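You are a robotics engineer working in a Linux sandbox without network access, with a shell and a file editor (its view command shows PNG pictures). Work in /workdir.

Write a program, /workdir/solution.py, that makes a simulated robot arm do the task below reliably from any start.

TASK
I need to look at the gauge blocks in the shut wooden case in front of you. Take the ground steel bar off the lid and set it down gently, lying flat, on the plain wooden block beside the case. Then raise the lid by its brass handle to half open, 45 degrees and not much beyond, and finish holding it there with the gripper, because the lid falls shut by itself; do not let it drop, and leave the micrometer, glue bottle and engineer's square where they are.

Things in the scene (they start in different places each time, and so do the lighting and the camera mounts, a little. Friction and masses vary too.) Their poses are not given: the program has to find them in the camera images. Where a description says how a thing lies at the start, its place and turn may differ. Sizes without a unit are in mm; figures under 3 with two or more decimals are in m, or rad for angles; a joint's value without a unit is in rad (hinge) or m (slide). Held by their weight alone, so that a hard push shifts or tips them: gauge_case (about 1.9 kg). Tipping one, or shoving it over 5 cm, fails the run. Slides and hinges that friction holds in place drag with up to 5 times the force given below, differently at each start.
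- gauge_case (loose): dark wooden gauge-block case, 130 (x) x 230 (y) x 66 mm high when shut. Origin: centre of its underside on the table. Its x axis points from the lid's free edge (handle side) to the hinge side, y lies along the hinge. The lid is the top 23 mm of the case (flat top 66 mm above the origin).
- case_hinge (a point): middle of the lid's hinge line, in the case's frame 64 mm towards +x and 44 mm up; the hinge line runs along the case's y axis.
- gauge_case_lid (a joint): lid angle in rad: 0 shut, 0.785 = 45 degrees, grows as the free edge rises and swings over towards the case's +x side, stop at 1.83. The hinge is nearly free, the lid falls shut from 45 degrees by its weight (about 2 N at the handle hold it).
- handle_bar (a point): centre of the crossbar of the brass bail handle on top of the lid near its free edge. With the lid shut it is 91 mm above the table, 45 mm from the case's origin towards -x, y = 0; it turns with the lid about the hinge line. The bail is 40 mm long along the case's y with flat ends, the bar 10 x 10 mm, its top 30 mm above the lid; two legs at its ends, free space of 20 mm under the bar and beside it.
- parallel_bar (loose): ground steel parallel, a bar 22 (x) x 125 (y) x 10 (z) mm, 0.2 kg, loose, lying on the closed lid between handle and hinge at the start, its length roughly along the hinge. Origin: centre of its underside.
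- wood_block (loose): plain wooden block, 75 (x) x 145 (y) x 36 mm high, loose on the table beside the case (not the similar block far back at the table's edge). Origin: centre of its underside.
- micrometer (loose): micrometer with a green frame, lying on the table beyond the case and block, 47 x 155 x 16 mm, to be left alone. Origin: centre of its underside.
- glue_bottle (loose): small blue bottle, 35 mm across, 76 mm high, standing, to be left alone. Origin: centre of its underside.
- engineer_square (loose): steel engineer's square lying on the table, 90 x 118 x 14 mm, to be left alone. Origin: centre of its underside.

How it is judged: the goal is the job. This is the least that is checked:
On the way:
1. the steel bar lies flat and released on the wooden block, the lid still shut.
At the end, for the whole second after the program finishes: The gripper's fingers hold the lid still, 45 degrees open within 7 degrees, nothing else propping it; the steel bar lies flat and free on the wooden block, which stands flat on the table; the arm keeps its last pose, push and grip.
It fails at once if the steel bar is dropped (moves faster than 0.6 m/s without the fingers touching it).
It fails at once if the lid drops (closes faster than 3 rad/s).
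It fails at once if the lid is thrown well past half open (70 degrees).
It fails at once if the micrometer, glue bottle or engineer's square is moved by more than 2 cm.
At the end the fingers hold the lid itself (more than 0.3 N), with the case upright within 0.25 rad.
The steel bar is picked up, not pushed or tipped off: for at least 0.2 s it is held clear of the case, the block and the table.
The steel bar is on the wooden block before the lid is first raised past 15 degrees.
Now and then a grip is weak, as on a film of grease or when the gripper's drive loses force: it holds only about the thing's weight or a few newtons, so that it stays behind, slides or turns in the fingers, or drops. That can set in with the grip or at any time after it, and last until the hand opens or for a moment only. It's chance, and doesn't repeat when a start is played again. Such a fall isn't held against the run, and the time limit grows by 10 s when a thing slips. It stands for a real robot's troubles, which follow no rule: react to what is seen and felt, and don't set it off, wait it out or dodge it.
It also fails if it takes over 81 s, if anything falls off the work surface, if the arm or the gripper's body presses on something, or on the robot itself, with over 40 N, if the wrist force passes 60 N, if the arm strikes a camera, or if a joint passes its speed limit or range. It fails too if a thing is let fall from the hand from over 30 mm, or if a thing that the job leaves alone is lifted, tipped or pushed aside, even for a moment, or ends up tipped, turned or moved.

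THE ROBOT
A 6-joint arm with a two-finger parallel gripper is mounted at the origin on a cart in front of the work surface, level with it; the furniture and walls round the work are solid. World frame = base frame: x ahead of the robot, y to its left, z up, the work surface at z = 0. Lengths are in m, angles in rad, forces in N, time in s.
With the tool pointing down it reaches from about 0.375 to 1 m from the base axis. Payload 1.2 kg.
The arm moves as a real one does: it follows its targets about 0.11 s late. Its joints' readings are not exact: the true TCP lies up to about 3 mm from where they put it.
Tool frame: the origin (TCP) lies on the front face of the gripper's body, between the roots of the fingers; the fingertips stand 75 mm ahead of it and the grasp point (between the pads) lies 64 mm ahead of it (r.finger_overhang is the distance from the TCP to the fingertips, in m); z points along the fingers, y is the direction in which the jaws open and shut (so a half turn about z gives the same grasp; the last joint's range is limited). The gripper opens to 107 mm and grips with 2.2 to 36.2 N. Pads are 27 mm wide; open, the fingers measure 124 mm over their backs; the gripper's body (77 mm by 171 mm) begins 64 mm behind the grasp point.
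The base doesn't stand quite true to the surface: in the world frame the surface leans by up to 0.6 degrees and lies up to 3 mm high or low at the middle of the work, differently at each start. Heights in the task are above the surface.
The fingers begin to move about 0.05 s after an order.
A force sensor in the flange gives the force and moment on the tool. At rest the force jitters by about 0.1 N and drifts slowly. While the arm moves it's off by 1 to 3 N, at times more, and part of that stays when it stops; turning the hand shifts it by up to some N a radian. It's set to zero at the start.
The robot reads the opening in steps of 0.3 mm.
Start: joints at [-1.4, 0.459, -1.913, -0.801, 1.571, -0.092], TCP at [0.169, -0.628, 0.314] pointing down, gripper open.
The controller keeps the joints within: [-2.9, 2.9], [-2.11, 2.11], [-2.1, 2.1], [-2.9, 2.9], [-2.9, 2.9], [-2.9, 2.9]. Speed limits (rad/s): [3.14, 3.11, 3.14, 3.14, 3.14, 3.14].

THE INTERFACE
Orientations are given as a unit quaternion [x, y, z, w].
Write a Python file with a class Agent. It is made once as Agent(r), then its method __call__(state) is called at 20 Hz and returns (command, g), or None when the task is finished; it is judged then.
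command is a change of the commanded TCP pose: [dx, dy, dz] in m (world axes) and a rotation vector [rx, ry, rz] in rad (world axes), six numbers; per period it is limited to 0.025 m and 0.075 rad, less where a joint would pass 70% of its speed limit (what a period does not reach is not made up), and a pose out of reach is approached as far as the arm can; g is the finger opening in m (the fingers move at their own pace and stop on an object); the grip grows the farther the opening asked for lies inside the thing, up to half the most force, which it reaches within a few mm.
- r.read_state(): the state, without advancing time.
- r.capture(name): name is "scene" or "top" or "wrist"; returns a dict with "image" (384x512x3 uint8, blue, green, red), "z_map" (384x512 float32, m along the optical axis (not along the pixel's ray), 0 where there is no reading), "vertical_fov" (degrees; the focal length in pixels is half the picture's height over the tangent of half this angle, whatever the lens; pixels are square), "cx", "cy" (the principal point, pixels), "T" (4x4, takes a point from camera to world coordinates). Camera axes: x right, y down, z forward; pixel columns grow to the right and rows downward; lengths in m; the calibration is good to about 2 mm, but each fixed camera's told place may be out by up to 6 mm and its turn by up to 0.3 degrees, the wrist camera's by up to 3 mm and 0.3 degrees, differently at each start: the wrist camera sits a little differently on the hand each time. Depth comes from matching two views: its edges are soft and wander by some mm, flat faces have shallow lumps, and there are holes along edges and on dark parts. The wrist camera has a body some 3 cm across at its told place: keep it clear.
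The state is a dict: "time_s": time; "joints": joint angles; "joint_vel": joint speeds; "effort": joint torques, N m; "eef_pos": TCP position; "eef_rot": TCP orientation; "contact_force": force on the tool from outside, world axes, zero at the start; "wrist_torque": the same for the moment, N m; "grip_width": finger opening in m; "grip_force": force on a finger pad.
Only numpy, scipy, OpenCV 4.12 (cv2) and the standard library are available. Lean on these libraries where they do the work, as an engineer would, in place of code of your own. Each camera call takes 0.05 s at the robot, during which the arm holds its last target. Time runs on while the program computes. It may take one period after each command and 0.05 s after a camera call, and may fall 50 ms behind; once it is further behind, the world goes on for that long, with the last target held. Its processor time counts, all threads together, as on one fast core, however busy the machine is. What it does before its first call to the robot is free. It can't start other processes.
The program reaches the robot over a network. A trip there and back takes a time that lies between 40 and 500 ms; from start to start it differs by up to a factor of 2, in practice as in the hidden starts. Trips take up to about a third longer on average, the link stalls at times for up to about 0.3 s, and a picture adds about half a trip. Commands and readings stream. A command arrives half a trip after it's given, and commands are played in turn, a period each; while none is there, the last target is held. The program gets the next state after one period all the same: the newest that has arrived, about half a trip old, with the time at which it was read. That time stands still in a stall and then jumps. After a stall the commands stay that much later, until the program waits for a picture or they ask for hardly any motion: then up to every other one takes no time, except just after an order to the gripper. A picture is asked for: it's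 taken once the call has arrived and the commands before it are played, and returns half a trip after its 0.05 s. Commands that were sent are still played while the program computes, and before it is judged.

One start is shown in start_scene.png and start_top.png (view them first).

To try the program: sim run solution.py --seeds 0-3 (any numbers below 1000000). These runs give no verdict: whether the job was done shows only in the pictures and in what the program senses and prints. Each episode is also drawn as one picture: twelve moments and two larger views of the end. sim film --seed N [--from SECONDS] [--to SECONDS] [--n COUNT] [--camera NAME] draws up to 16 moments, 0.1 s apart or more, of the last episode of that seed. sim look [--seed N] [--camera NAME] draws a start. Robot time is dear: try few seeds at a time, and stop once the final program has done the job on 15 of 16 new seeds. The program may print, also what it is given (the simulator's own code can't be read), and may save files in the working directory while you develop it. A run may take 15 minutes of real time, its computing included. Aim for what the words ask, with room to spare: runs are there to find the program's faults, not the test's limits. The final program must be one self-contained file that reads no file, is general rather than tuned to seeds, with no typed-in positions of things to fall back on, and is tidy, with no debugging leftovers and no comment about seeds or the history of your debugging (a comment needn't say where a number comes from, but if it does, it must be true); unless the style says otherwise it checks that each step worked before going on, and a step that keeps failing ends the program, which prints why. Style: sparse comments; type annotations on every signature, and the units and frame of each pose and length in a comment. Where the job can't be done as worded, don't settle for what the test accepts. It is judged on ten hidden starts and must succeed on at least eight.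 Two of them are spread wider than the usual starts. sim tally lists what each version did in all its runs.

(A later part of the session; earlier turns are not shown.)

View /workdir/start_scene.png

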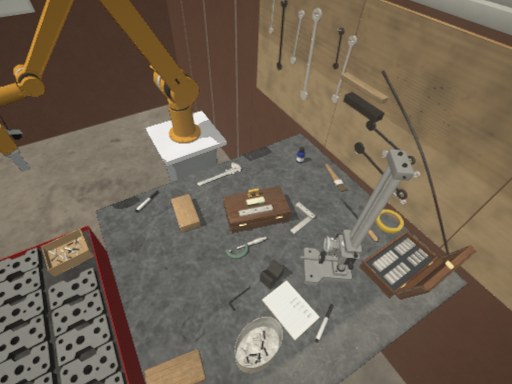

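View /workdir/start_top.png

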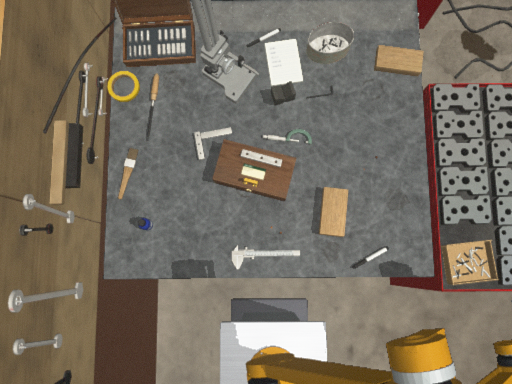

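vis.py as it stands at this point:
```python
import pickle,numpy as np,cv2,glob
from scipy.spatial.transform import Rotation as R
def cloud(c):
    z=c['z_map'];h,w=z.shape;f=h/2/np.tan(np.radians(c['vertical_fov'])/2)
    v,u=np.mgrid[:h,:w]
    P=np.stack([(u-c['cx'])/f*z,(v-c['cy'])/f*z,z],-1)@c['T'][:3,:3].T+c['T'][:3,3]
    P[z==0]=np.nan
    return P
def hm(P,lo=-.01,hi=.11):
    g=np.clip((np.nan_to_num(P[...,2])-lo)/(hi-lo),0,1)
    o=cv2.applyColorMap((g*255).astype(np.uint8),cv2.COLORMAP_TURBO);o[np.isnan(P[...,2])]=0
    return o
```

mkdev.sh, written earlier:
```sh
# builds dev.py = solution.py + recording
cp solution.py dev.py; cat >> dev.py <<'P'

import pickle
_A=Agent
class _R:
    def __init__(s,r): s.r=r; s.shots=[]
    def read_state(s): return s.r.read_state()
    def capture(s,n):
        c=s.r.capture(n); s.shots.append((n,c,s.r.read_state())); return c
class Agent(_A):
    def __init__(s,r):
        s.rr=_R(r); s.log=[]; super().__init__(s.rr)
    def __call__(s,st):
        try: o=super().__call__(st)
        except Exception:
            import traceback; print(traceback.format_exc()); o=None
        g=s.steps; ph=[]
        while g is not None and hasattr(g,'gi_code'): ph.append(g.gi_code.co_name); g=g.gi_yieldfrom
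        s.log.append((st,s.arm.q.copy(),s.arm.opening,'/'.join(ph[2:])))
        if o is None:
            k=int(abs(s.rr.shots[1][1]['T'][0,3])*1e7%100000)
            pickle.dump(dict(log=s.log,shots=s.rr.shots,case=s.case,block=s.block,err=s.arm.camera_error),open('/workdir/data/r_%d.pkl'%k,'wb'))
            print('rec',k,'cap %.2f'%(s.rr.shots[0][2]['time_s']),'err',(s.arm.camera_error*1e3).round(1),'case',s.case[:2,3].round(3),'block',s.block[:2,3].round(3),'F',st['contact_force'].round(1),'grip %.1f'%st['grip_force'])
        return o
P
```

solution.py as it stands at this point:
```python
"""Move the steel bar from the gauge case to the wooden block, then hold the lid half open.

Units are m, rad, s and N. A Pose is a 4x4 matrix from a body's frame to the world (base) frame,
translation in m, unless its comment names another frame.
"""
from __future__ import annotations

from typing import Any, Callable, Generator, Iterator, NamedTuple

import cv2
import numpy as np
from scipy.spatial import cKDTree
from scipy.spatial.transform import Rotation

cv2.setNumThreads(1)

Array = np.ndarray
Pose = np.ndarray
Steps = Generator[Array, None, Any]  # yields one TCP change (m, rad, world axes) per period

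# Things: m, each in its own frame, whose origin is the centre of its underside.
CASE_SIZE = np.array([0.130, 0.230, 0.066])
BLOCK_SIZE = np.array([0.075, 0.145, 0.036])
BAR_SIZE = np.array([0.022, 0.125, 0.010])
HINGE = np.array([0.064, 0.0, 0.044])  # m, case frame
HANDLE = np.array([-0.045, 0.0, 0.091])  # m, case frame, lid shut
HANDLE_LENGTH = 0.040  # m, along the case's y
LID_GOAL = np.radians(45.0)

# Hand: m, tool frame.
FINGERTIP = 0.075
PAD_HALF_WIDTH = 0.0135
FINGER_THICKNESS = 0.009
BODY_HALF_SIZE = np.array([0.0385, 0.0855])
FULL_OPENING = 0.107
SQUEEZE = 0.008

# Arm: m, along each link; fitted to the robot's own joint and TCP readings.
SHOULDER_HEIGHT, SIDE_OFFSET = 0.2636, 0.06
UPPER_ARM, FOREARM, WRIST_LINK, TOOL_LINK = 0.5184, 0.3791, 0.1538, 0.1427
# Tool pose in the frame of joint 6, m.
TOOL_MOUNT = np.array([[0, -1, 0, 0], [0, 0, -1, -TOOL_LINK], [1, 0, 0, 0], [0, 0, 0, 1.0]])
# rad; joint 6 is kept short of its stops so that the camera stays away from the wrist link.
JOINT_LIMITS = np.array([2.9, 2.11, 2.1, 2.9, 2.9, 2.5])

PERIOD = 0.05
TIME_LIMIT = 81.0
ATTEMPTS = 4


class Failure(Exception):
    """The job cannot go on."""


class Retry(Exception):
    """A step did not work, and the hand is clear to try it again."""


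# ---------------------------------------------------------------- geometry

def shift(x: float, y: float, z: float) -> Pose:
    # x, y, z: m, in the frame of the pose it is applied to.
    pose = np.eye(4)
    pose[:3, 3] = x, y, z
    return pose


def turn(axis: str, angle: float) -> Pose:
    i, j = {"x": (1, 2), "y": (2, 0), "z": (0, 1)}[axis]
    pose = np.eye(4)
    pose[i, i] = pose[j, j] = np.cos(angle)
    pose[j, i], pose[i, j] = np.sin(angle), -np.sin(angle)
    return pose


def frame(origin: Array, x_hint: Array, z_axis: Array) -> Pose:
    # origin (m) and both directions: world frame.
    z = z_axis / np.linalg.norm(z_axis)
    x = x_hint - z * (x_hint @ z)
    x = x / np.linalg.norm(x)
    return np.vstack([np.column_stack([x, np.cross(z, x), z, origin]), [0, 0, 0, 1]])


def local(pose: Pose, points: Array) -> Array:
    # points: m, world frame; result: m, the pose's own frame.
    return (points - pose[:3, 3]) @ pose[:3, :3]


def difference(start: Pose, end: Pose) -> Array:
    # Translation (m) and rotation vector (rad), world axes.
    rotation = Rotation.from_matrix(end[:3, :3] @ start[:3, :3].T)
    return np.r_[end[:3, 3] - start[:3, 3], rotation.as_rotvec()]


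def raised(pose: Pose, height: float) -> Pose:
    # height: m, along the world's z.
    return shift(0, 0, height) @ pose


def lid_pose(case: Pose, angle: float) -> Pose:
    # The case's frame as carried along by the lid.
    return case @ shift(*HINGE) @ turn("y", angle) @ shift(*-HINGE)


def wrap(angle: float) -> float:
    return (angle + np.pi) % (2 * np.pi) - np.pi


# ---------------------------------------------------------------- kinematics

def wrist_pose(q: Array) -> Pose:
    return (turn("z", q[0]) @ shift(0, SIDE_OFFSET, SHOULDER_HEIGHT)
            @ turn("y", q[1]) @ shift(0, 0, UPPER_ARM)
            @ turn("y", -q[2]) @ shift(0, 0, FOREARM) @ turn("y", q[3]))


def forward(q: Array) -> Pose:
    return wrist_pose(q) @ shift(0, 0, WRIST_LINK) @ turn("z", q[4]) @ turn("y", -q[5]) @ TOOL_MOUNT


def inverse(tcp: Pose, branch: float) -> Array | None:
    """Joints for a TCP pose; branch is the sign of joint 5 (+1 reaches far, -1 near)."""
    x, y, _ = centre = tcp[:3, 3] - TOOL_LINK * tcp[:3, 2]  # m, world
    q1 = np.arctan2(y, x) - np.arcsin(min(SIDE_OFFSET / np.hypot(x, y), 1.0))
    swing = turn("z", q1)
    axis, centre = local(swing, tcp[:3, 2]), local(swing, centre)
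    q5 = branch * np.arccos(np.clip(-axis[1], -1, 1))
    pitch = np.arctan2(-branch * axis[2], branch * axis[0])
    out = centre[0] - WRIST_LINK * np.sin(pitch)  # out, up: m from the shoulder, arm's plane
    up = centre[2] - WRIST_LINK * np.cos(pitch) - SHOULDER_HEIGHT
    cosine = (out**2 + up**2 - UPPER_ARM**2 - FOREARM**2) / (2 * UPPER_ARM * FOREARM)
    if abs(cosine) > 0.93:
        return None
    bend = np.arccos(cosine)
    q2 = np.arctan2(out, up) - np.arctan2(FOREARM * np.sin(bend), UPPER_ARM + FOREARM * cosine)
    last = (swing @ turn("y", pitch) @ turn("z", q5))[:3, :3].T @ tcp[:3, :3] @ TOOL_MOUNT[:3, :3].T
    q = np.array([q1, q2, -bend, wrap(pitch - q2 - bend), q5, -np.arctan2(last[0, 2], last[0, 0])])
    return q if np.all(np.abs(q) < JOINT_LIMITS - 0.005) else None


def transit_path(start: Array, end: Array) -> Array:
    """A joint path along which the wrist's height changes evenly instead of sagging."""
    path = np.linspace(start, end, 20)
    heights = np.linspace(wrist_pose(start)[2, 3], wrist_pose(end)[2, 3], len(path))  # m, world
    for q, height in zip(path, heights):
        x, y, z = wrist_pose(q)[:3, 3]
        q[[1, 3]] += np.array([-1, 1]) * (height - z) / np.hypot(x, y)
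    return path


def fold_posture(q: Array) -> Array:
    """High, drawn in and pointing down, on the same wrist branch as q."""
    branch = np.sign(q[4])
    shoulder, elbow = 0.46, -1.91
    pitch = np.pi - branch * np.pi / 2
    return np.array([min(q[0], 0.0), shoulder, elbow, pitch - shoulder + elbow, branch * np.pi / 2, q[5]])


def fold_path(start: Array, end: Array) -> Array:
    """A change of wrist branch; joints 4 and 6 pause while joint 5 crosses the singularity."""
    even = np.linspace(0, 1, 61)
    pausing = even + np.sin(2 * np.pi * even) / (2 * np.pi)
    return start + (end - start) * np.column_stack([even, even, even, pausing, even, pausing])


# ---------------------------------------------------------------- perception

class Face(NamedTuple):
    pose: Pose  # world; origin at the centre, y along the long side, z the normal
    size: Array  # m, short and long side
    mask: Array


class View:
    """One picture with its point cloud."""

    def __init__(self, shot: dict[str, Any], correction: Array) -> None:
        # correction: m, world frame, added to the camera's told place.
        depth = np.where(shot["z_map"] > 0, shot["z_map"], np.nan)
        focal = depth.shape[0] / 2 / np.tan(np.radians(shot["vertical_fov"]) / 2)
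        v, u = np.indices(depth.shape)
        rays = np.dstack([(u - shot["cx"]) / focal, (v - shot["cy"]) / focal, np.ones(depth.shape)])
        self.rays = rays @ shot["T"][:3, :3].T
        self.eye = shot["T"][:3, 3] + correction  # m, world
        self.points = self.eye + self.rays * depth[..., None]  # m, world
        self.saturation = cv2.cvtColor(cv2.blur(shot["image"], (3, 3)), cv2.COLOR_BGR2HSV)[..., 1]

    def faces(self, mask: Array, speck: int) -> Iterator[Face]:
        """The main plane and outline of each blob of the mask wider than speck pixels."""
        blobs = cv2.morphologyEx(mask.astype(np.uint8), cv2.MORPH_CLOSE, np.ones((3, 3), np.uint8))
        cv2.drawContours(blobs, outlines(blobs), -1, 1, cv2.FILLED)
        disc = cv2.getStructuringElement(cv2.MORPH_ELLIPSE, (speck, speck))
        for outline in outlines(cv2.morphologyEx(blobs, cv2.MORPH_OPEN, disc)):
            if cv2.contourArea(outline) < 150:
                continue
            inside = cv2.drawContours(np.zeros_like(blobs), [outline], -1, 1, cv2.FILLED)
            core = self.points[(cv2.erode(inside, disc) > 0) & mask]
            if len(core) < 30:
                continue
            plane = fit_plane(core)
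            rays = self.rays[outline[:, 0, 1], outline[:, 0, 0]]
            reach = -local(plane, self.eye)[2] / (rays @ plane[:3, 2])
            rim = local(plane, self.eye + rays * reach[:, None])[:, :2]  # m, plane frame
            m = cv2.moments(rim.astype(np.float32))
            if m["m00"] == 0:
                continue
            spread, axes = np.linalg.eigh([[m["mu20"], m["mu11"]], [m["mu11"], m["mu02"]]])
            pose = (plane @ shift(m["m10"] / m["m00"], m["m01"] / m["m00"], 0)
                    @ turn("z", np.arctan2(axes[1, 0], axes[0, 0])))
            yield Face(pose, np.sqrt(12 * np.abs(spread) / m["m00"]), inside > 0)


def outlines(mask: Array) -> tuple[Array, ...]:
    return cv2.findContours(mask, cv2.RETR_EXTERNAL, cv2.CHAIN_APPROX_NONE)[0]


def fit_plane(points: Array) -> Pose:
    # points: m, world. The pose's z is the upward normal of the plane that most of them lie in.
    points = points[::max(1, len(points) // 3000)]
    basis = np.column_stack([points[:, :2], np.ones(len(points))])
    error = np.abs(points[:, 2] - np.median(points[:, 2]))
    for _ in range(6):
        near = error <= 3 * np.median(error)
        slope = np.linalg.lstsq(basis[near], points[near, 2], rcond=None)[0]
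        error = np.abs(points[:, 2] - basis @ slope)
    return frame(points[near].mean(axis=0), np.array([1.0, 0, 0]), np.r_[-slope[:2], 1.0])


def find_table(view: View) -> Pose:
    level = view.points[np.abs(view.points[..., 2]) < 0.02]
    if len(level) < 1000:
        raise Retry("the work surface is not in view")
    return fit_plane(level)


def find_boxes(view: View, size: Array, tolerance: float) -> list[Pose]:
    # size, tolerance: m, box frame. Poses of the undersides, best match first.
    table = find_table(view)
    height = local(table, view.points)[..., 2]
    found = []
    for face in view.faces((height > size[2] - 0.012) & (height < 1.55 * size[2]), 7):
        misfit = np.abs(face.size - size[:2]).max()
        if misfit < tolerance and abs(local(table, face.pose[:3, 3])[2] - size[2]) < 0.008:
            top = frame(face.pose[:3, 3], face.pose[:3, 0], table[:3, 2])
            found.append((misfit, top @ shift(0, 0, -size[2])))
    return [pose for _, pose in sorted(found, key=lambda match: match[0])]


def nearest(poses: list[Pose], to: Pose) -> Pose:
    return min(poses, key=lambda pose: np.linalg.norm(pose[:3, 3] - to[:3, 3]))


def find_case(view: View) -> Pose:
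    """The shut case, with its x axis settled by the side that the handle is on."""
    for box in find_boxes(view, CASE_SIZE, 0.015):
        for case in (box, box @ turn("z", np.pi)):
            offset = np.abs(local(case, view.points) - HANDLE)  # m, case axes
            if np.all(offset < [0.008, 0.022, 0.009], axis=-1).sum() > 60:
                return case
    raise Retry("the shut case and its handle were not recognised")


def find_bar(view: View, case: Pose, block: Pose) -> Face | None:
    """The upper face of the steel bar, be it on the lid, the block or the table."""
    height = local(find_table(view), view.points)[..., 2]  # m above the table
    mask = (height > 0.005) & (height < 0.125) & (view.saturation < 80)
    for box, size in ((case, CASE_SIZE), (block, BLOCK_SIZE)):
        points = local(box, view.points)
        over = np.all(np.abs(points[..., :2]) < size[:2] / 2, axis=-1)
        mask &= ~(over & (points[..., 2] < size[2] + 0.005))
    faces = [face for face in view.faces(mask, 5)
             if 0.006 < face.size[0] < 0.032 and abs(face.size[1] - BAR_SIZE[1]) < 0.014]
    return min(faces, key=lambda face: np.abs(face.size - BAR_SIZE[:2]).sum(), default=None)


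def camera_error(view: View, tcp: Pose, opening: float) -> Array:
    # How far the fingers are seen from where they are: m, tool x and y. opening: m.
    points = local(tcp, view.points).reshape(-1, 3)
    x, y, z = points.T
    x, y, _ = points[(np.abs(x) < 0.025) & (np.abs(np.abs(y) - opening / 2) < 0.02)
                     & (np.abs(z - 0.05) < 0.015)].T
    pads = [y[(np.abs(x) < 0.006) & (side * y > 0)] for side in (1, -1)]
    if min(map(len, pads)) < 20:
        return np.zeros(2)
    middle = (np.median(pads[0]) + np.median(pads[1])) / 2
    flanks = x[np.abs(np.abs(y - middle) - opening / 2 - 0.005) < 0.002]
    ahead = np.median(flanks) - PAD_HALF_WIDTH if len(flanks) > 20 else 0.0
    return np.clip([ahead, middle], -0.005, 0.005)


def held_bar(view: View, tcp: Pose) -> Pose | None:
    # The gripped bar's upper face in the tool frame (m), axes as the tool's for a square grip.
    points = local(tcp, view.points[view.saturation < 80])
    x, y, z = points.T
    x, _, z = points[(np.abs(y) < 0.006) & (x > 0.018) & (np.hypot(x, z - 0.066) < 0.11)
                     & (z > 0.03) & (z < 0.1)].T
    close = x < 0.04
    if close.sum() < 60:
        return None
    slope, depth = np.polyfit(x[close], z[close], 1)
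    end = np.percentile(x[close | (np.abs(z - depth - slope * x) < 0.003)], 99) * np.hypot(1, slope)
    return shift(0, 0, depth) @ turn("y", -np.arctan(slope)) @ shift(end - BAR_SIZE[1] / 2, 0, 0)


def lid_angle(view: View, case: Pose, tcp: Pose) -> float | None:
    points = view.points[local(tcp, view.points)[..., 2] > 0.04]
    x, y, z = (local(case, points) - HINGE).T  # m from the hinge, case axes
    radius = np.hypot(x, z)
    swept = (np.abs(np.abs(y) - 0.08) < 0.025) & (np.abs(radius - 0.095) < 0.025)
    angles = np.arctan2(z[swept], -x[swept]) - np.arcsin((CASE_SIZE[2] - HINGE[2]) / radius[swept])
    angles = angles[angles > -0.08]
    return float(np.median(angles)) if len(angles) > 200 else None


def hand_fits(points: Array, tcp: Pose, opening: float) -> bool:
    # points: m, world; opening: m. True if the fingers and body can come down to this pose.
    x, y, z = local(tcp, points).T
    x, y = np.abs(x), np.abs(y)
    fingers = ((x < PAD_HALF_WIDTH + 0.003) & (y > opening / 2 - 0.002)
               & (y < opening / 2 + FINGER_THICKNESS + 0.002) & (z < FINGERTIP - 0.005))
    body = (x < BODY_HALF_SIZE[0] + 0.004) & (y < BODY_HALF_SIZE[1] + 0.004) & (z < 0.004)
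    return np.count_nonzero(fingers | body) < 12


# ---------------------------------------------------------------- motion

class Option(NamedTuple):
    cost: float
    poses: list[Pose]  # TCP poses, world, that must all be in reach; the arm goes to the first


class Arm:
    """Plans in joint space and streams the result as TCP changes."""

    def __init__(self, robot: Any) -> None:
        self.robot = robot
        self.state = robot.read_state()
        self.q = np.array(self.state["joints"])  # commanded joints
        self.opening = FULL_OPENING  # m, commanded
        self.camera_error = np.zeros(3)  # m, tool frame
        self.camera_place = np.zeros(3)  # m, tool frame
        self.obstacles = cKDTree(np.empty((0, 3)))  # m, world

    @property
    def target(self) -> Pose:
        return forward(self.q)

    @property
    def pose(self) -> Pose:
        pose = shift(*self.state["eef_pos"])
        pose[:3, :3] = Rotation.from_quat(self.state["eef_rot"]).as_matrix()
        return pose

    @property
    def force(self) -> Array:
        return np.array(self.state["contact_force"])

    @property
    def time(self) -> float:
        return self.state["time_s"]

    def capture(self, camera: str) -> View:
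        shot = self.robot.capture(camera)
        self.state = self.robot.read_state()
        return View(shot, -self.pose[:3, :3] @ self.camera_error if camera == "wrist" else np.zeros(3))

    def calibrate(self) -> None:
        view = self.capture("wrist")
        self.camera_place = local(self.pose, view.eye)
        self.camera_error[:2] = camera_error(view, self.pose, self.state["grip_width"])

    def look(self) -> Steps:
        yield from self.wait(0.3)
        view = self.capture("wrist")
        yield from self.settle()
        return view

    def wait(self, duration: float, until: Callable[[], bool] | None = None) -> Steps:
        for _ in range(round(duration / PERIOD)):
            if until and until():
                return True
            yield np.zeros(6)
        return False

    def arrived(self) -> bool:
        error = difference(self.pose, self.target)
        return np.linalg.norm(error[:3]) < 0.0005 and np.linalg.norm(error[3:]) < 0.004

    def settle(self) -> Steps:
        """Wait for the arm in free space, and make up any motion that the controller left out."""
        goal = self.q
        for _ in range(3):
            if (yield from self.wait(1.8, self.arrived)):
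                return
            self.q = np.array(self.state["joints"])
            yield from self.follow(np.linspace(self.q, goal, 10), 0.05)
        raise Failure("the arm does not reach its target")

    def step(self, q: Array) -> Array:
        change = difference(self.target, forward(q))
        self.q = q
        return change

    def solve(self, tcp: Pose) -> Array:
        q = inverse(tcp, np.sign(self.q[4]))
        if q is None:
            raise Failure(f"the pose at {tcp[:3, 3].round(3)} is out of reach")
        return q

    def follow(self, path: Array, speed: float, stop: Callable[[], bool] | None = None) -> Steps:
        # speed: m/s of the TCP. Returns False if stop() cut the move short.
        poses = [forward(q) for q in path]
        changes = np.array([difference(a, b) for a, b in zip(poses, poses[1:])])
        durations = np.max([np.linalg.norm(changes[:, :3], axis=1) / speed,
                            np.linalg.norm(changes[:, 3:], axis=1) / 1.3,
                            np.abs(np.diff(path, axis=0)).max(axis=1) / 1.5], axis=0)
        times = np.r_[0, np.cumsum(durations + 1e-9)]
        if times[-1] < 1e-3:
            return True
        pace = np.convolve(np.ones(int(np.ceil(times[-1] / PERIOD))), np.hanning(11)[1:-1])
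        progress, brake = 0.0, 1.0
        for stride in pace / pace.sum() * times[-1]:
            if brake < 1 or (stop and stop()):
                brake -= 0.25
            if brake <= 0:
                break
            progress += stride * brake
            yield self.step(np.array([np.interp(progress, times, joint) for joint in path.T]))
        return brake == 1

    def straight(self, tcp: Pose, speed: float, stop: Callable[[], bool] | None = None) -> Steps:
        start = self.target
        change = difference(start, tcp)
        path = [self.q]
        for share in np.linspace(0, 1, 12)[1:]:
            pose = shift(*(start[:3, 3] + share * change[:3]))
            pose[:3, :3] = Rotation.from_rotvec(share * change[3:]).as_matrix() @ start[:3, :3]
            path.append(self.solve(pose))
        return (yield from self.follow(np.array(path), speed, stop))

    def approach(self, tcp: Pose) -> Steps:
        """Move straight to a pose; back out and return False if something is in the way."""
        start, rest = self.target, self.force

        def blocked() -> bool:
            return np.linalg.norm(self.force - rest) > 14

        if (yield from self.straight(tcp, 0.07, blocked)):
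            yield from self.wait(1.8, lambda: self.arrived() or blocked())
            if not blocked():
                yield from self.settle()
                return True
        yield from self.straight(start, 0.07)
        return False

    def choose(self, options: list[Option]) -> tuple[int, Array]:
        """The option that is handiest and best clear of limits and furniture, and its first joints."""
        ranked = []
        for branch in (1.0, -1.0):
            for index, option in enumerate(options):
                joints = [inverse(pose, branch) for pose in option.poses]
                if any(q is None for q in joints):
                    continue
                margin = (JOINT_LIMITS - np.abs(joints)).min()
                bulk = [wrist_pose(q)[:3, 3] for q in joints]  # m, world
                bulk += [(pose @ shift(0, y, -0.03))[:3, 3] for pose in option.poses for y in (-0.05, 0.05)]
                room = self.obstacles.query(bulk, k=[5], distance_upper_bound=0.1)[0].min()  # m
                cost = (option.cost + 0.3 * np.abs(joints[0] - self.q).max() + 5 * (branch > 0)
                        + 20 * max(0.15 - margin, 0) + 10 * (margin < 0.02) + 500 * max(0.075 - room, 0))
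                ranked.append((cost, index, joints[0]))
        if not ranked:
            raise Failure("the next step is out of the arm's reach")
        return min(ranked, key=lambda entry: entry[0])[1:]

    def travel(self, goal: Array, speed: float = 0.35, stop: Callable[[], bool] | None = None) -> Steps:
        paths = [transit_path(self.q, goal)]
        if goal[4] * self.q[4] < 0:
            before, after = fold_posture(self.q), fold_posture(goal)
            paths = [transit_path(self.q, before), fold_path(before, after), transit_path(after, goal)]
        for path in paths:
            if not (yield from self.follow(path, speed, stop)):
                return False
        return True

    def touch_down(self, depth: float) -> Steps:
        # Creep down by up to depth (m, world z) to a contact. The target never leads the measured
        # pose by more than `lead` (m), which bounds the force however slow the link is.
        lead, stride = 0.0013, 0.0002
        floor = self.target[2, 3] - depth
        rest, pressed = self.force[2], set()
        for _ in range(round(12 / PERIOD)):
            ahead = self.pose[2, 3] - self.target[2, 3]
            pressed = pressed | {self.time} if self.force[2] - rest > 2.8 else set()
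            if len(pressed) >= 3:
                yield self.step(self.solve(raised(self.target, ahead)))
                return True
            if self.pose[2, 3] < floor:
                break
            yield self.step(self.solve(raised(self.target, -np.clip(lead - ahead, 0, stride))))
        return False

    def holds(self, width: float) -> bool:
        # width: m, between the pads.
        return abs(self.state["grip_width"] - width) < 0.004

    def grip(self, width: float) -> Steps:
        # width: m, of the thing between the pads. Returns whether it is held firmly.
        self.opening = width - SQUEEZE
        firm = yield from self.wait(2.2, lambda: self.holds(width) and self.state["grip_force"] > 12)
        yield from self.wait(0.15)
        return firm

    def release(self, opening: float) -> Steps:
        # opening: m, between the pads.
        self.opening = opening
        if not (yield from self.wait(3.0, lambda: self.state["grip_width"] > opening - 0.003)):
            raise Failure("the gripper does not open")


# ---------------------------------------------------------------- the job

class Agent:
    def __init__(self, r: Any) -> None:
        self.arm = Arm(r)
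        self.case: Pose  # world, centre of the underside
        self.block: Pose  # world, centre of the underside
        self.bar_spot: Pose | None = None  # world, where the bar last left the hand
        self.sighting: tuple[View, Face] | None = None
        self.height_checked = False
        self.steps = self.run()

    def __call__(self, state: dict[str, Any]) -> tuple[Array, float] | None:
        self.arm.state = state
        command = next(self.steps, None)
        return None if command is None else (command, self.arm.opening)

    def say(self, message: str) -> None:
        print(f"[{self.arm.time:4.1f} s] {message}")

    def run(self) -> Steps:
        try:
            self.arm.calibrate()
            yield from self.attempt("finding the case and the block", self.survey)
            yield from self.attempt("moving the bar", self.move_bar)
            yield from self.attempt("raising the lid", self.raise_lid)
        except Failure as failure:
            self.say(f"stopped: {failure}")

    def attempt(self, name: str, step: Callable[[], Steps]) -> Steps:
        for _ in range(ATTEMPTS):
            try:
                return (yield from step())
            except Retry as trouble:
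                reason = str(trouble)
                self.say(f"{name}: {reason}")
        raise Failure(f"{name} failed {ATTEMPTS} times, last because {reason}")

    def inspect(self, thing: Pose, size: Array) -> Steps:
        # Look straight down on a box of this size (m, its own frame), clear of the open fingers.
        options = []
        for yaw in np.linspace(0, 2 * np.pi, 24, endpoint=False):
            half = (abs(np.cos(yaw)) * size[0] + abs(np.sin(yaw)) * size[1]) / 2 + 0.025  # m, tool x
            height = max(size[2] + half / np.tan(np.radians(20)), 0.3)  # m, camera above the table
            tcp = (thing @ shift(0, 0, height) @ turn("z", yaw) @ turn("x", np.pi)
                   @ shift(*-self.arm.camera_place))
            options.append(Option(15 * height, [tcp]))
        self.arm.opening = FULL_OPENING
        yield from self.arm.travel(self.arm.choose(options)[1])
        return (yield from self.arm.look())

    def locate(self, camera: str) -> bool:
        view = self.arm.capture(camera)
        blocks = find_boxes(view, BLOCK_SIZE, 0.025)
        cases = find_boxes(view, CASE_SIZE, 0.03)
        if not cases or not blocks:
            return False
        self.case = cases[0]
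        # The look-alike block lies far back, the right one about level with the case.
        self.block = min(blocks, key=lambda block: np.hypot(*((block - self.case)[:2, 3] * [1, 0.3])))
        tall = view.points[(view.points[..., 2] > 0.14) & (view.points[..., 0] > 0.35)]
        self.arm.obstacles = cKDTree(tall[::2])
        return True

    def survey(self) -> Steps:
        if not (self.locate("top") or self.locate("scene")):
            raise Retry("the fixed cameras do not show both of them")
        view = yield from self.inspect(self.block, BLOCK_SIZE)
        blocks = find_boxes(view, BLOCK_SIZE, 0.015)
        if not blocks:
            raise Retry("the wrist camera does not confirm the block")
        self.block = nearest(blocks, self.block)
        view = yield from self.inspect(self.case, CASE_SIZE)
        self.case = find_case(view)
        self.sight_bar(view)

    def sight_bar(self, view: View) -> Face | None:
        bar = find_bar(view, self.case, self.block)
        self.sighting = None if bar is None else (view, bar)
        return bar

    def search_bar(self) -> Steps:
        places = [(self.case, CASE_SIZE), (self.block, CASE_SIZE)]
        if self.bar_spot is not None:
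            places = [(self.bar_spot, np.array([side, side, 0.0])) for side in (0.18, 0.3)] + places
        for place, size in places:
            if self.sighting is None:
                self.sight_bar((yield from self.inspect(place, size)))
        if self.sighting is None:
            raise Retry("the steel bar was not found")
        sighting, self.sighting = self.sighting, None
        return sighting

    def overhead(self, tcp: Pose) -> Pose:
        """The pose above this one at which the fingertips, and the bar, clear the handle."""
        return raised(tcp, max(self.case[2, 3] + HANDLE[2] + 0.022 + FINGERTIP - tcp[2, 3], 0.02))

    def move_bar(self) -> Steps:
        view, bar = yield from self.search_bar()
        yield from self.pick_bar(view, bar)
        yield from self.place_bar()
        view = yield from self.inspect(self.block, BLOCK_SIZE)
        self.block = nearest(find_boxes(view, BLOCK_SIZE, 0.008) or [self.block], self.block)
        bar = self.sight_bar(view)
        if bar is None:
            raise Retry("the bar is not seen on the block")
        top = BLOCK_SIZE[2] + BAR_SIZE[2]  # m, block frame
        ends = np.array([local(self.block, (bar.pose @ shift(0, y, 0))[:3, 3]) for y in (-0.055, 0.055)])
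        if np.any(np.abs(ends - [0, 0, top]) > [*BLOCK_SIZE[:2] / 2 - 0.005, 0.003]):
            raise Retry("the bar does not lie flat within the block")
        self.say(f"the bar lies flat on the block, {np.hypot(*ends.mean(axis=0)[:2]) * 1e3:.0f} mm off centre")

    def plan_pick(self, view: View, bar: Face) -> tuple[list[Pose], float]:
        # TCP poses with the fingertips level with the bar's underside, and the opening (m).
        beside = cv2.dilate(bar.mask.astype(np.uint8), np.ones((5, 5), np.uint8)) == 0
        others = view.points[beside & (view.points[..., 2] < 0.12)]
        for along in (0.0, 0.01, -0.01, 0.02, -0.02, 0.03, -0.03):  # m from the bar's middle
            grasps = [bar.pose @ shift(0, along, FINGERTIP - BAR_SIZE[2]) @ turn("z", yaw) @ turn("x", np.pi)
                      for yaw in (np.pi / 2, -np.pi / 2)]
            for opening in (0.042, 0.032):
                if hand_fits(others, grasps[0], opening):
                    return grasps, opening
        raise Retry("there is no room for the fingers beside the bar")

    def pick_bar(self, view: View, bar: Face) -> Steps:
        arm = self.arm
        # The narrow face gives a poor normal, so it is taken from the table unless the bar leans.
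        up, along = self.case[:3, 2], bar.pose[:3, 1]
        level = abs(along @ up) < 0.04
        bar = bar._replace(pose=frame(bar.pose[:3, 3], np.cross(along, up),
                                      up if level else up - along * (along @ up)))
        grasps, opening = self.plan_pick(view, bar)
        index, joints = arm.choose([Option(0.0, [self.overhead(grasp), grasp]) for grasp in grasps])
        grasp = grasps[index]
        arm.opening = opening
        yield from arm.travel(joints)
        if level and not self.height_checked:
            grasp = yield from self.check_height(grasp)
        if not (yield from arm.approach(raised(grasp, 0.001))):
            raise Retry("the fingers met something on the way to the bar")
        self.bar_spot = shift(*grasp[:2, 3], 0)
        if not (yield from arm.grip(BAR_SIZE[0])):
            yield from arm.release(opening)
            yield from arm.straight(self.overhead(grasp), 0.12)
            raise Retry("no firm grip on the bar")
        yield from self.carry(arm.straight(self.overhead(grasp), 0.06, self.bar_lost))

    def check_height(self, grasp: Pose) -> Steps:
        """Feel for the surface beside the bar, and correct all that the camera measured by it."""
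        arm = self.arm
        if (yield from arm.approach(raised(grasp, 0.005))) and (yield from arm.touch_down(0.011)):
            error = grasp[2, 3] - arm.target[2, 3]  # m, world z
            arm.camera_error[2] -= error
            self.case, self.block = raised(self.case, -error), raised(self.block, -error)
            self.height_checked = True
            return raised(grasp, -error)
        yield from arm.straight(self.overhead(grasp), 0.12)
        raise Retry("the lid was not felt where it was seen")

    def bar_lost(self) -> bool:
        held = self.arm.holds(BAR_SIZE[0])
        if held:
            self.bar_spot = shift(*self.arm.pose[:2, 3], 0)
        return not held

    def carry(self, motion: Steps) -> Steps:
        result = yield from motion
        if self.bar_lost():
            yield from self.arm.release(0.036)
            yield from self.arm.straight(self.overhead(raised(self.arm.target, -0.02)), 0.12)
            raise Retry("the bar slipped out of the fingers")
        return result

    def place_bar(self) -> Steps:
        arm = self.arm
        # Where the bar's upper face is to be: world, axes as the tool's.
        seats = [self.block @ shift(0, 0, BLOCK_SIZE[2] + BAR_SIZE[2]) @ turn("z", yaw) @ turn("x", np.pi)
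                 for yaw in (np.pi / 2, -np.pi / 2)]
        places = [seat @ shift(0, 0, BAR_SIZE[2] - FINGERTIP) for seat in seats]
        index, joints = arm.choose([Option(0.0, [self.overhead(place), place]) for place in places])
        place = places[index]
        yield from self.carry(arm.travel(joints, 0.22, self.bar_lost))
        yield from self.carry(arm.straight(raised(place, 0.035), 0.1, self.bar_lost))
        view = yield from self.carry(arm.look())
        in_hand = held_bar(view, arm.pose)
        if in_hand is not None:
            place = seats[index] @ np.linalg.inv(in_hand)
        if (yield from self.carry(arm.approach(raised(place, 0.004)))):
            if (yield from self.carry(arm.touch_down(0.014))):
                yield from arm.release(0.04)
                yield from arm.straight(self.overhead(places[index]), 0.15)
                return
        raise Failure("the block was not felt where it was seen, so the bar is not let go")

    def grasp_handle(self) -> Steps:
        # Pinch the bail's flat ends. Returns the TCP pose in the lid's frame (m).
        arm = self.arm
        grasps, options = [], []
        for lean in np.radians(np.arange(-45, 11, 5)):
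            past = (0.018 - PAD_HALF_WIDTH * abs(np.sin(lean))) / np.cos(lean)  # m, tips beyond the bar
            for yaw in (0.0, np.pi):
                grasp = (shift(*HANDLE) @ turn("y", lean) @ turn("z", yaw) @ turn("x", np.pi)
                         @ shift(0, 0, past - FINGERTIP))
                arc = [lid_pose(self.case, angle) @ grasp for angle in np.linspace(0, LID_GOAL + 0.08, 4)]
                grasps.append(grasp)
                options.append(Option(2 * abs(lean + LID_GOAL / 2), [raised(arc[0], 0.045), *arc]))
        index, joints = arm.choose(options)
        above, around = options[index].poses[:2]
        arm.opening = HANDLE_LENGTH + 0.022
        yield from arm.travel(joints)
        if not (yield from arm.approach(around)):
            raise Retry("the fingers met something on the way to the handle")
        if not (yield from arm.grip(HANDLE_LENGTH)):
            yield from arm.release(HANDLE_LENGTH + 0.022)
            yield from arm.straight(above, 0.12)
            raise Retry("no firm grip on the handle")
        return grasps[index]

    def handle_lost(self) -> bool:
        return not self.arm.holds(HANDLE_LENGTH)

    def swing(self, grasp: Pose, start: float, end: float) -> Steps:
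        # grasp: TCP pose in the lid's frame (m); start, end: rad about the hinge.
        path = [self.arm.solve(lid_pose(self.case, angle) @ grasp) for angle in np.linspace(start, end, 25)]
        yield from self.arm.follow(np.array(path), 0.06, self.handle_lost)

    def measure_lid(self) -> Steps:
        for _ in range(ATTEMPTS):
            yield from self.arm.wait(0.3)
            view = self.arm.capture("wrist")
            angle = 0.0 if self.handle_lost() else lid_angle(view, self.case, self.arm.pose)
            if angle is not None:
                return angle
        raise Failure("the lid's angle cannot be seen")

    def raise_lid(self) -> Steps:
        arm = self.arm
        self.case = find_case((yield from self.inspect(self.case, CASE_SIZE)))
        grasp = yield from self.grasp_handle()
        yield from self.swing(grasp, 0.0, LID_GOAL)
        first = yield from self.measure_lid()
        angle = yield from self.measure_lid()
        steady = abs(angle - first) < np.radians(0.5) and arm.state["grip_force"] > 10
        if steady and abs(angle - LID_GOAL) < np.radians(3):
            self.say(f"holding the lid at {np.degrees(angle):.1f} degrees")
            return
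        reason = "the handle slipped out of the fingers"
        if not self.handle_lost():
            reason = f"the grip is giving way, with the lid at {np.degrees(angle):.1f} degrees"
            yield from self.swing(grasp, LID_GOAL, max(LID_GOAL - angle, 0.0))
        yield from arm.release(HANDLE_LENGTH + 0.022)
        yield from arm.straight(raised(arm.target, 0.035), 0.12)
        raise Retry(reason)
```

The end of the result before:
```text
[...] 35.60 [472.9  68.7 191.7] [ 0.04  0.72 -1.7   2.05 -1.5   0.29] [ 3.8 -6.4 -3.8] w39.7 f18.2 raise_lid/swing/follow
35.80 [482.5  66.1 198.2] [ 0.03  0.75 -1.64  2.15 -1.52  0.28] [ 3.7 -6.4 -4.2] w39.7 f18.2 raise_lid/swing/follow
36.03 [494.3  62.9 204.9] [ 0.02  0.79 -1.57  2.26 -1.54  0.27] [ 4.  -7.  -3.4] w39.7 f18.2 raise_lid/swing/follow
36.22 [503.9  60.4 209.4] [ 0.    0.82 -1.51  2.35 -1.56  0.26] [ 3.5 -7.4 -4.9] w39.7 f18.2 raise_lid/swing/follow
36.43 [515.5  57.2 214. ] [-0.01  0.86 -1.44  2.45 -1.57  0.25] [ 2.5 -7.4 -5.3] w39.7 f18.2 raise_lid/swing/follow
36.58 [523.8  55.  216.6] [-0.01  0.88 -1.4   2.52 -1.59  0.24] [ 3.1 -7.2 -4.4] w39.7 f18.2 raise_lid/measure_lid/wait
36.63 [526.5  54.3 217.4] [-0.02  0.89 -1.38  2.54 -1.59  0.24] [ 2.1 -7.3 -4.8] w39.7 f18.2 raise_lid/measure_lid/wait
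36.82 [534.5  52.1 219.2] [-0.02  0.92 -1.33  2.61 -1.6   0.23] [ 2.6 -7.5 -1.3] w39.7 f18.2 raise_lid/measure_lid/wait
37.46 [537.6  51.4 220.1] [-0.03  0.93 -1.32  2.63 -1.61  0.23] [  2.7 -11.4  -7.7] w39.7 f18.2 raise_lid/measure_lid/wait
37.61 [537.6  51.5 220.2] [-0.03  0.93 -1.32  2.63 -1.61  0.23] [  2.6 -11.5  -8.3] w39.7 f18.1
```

```bash
cd /workdir; cat > an.py <<'E'
import pickle,sys,numpy as np,cv2
from solution import *
from vis import hm
np.set_printoptions(precision=1,suppress=True,linewidth=220)
def load(k):
    d=pickle.load(open('data/r_%s.pkl'%k,'rb'));o=[]
    for n,c,st in d['shots']:
        T=shift(*st['eef_pos']);T[:3,:3]=Rotation.from_quat(st['eef_rot']).as_matrix()
        o.append((View(c,-T[:3,:3]@d['err']*(n=='wrist')),T,st,c))
    return d,o
if __name__=='__main__':
  rows=[]
  for k in sys.argv[1:]:
    d,o=load(k)
    for v,T,st,c in o:
        if abs(st['grip_width']-.022)<.004:
            P=local(T,v.points);p=P[abs(P[...,1])<.006]*1e3;p=p[p[:,2]>20]
            print(k,np.array([np.median(p[abs(p[:,0]-x)<2,2]) for x in range(-28,70,4)]))
            h=held_bar(v,T);print(h[:3,3]*1e3,np.degrees(h[2,0]))
            rows.append(np.vstack([c['image'],hm(P,.055,.075)]))
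  cv2.imwrite('m.png',np.hstack(rows))
E
python3 an.py 61450 77891 93138 2>/dev/null
```

View /workdir/m.png

```text
61450 [ 66.3  66.2  66.2  66.3  66.4  66.   66.2  66.9  66.6  66.1  66.1  66.2  66.1  66.1  66.   66.   66.   66.5  66.7  66.7  66.   65.9  65.9  74.6 110.5]
[ 1.3  0.  65.5] 1.3811438997084111
77891 [ 65.9  65.8  66.   66.1  66.   65.9  66.8  66.6  66.3  66.   66.   66.2  66.1  66.2  66.1  66.1  66.5  66.8  67.   66.5  66.3  66.3  67.1 110.6 110.8]
[-0.9  0.  65. ] 2.5458951671401335
93138 [ 66.4  66.5  66.5  66.5  66.4  66.6  67.2  67.3  66.6  66.5  66.5  66.4  66.5  66.5  66.4  66.5  66.6  67.   67.5  66.8  66.5  66.5  69.5 111.  111.1]
[-1.3  0.  63.4] 6.637837576046168
```

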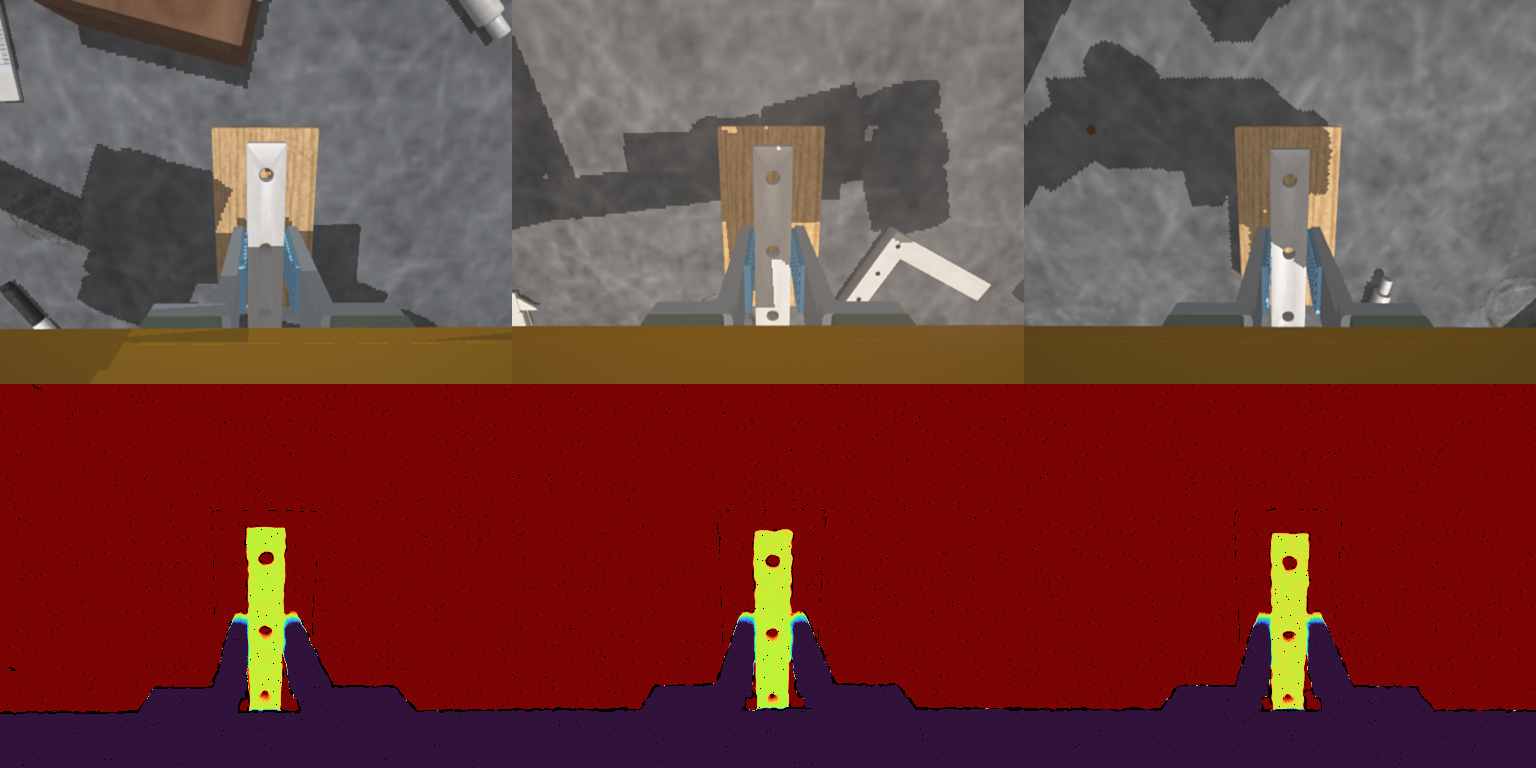

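```bash
cd /workdir; python3 - <<'E'
s=open('solution.py').read()
def rep(a,b):
    global s
    assert s.count(a)==1,a
    s=s.replace(a,b)
i=s.index("    x, _, z = points[(np.abs(y) < 0.006) & (x > 0.018)");j=s.index("    return shift(0, 0, depth) @ turn")
s=s[:i]+'''    x, _, z = points[(np.abs(y) < 0.008) & (np.abs(x) < 0.11) & (z > 0.02) & (z < 0.1)].T
    close = np.flatnonzero(np.abs(x) < 0.045)[::6]
    if len(close) < 40:
        return None
    slope, depth = siegelslopes(z[close], x[close])  # robust against the holes in the bar
    end = np.percentile(x[np.abs(z - depth - slope * x) < 0.003], 99) * np.hypot(1, slope)
'''+s[j:]
rep("import Rotation\n","import Rotation\nfrom scipy.stats import siegelslopes\n")
rep("Option(15 * height","Option(10 * height")
rep("0.3 * np.abs(joints[0]","0.6 * np.abs(joints[0]")
rep("LID_GOAL + 0.08, 4","LID_GOAL, 4")
rep('''                bulk += [(pose @ shift(0, y, -0.03))[:3, 3] for pose in option.poses for y in (-0.05, 0.05)]
''','''                bulk += [(pose @ shift(*spot))[:3, 3] for pose in option.poses for spot in hand]
''')
rep('''        ranked = []
''','''        hand = [(0, -0.05, -0.03), (0, 0.05, -0.03), (0, 0, -0.18), self.camera_place]  # m, tool frame
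        ranked = []
''')
rep('''        yield from self.swing(grasp, 0.0, LID_GOAL)
        first = yield from self.measure_lid()
''','''        yield from self.swing(grasp, 0.0, LID_GOAL)
        first = yield from self.measure_lid()
        yield from arm.relax()
''')
rep('''        return grasps[index]
''','''        yield from arm.relax()
        self.case = arm.target @ np.linalg.inv(grasps[index])
        return grasps[index]
''')
rep('''    def holds(self''','''    def relax(self) -> Steps:
        """Give way to what the hand holds: move the target to where the arm has been pulled."""
        yield from self.straight(shift(*difference(self.target, self.pose)[:3]) @ self.target, 0.02)

    def holds(self''')
open('solution.py','w').write(s)
E
python3 an.py 61450 77891 93138 2>/dev/null | grep -v '^[0-9]'; sh mkdev.sh; sim run dev.py --seeds 8,11,12,14,16,23
```

```text
[ 0.8  0.  66.1] -0.12495698342760177
[-1.5  0.  66.1] 0.23556161295261002
[-2.2  0.  66.5] 0.019637858514820115
seed 8: ran (59.73 s, 0.22 s of it while the program computed)
  peaks (forces smoothed over 0.04 s; joint_speed as a share of its limit): {'wrist_N': 10.62, 'joint_speed': 0.4}
  printed:
    [23.3 s] moving the bar: the bar slipped out of the fingers
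    [42.5 s] the bar lies flat on the block, 0 mm off centre
    [58.2 s] holding the lid at 44.6 degrees
    rec 63049 cap 0.36 err [-1.3 -1.9 -0.3] case [0.567 0.287] block [ 0.66  -0.121] F [ 2.6  5.  -9.5] grip 18.1
seed 11: ran (47.73 s)
  peaks (forces smoothed over 0.04 s; joint_speed as a share of its limit): {'wrist_N': 10.4, 'joint_speed': 0.46}
  printed:
    [20.7 s] moving the bar: the bar slipped out of the fingers
    [36.0 s] the bar lies flat on the block, 1 mm off centre
    [46.3 s] holding the lid at 45.4 degrees
    rec 75158 cap 0.32 err [-3.   0.   1.7] case [0.596 0.097] block [ 0.485 -0.226] F [  1.4   0.2 -11. ] grip 18.1
seed 12: ran (51.93 s, 0.11 s of it while the program computed)
  peaks (forces smoothed over 0.04 s; joint_speed as a share of its limit): {'wrist_N': 10.56, 'joint_speed': 0.42}
  printed:
    [29.7 s] the bar lies flat on the block, 0 mm off centre
    [50.5 s] holding the lid at 44.7 degrees
    rec 70605 cap 0.23 err [ 0.5 -1.1 -2.3] case [ 0.578 -0.255] block [0.556 0.094] F [ 2.7  1.5 -9.7] grip 18.1
seed 14: ran (42.21 s, 0.07 s of it while the program computed)
  peaks (forces smoothed over 0.04 s; joint_speed as a share of its limit): {'wrist_N': 9.95, 'joint_speed': 0.47}
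  printed:
    [30.0 s] the bar lies flat on the block, 9 mm off centre
    [40.8 s] holding the lid at 45.0 degrees
    rec 52759 cap 0.28 err [-1.7 -0.1 -0.1] case [ 0.475 -0.085] block [0.476 0.275] F [-0.2 -3.1 -1.8] grip 18.2
seed 16: ran (46.81 s, 0.05 s of it while the program computed)
  peaks (forces smoothed over 0.04 s; joint_speed as a share of its limit): {'wrist_N': 7.59, 'joint_speed': 0.37}
  printed:
    [33.2 s] the bar lies flat on the block, 0 mm off centre
    [45.4 s] holding the lid at 44.9 degrees
    rec 20160 cap 0.24 err [-2.4 -1.4  0.8] case [ 0.602 -0.284] block [0.571 0.153] F [ 3.  -2.2 -1.4] grip 18.1
seed 23: ran (46.28 s)
  peaks (forces smoothed over 0.04 s; joint_speed as a share of its limit): {'wrist_N': 7.25, 'joint_speed': 0.39}
  printed:
    [32.5 s] the bar lies flat on the block, 0 mm off centre
    [44.9 s] holding the lid at 44.9 degrees
    rec 39362 cap 0.28 err [-1.2 -0.7 -2.2] case [0.603 0.258] block [ 0.585 -0.191] F [-2.9 -3.8 -2.4] grip 18.1
seed 8 drawn, picture: /workdir/pics/film_14_8.png
seed 11 drawn, picture: /workdir/pics/film_14_11.png
seed 12 drawn, picture: /workdir/pics/film_14_12.png
seed 14 drawn, picture: /workdir/pics/film_14_14.png
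seed 16 drawn, picture: /workdir/pics/film_14_16.png
seed 23 drawn, picture: /workdir/pics/film_14_23.png
6 run
```

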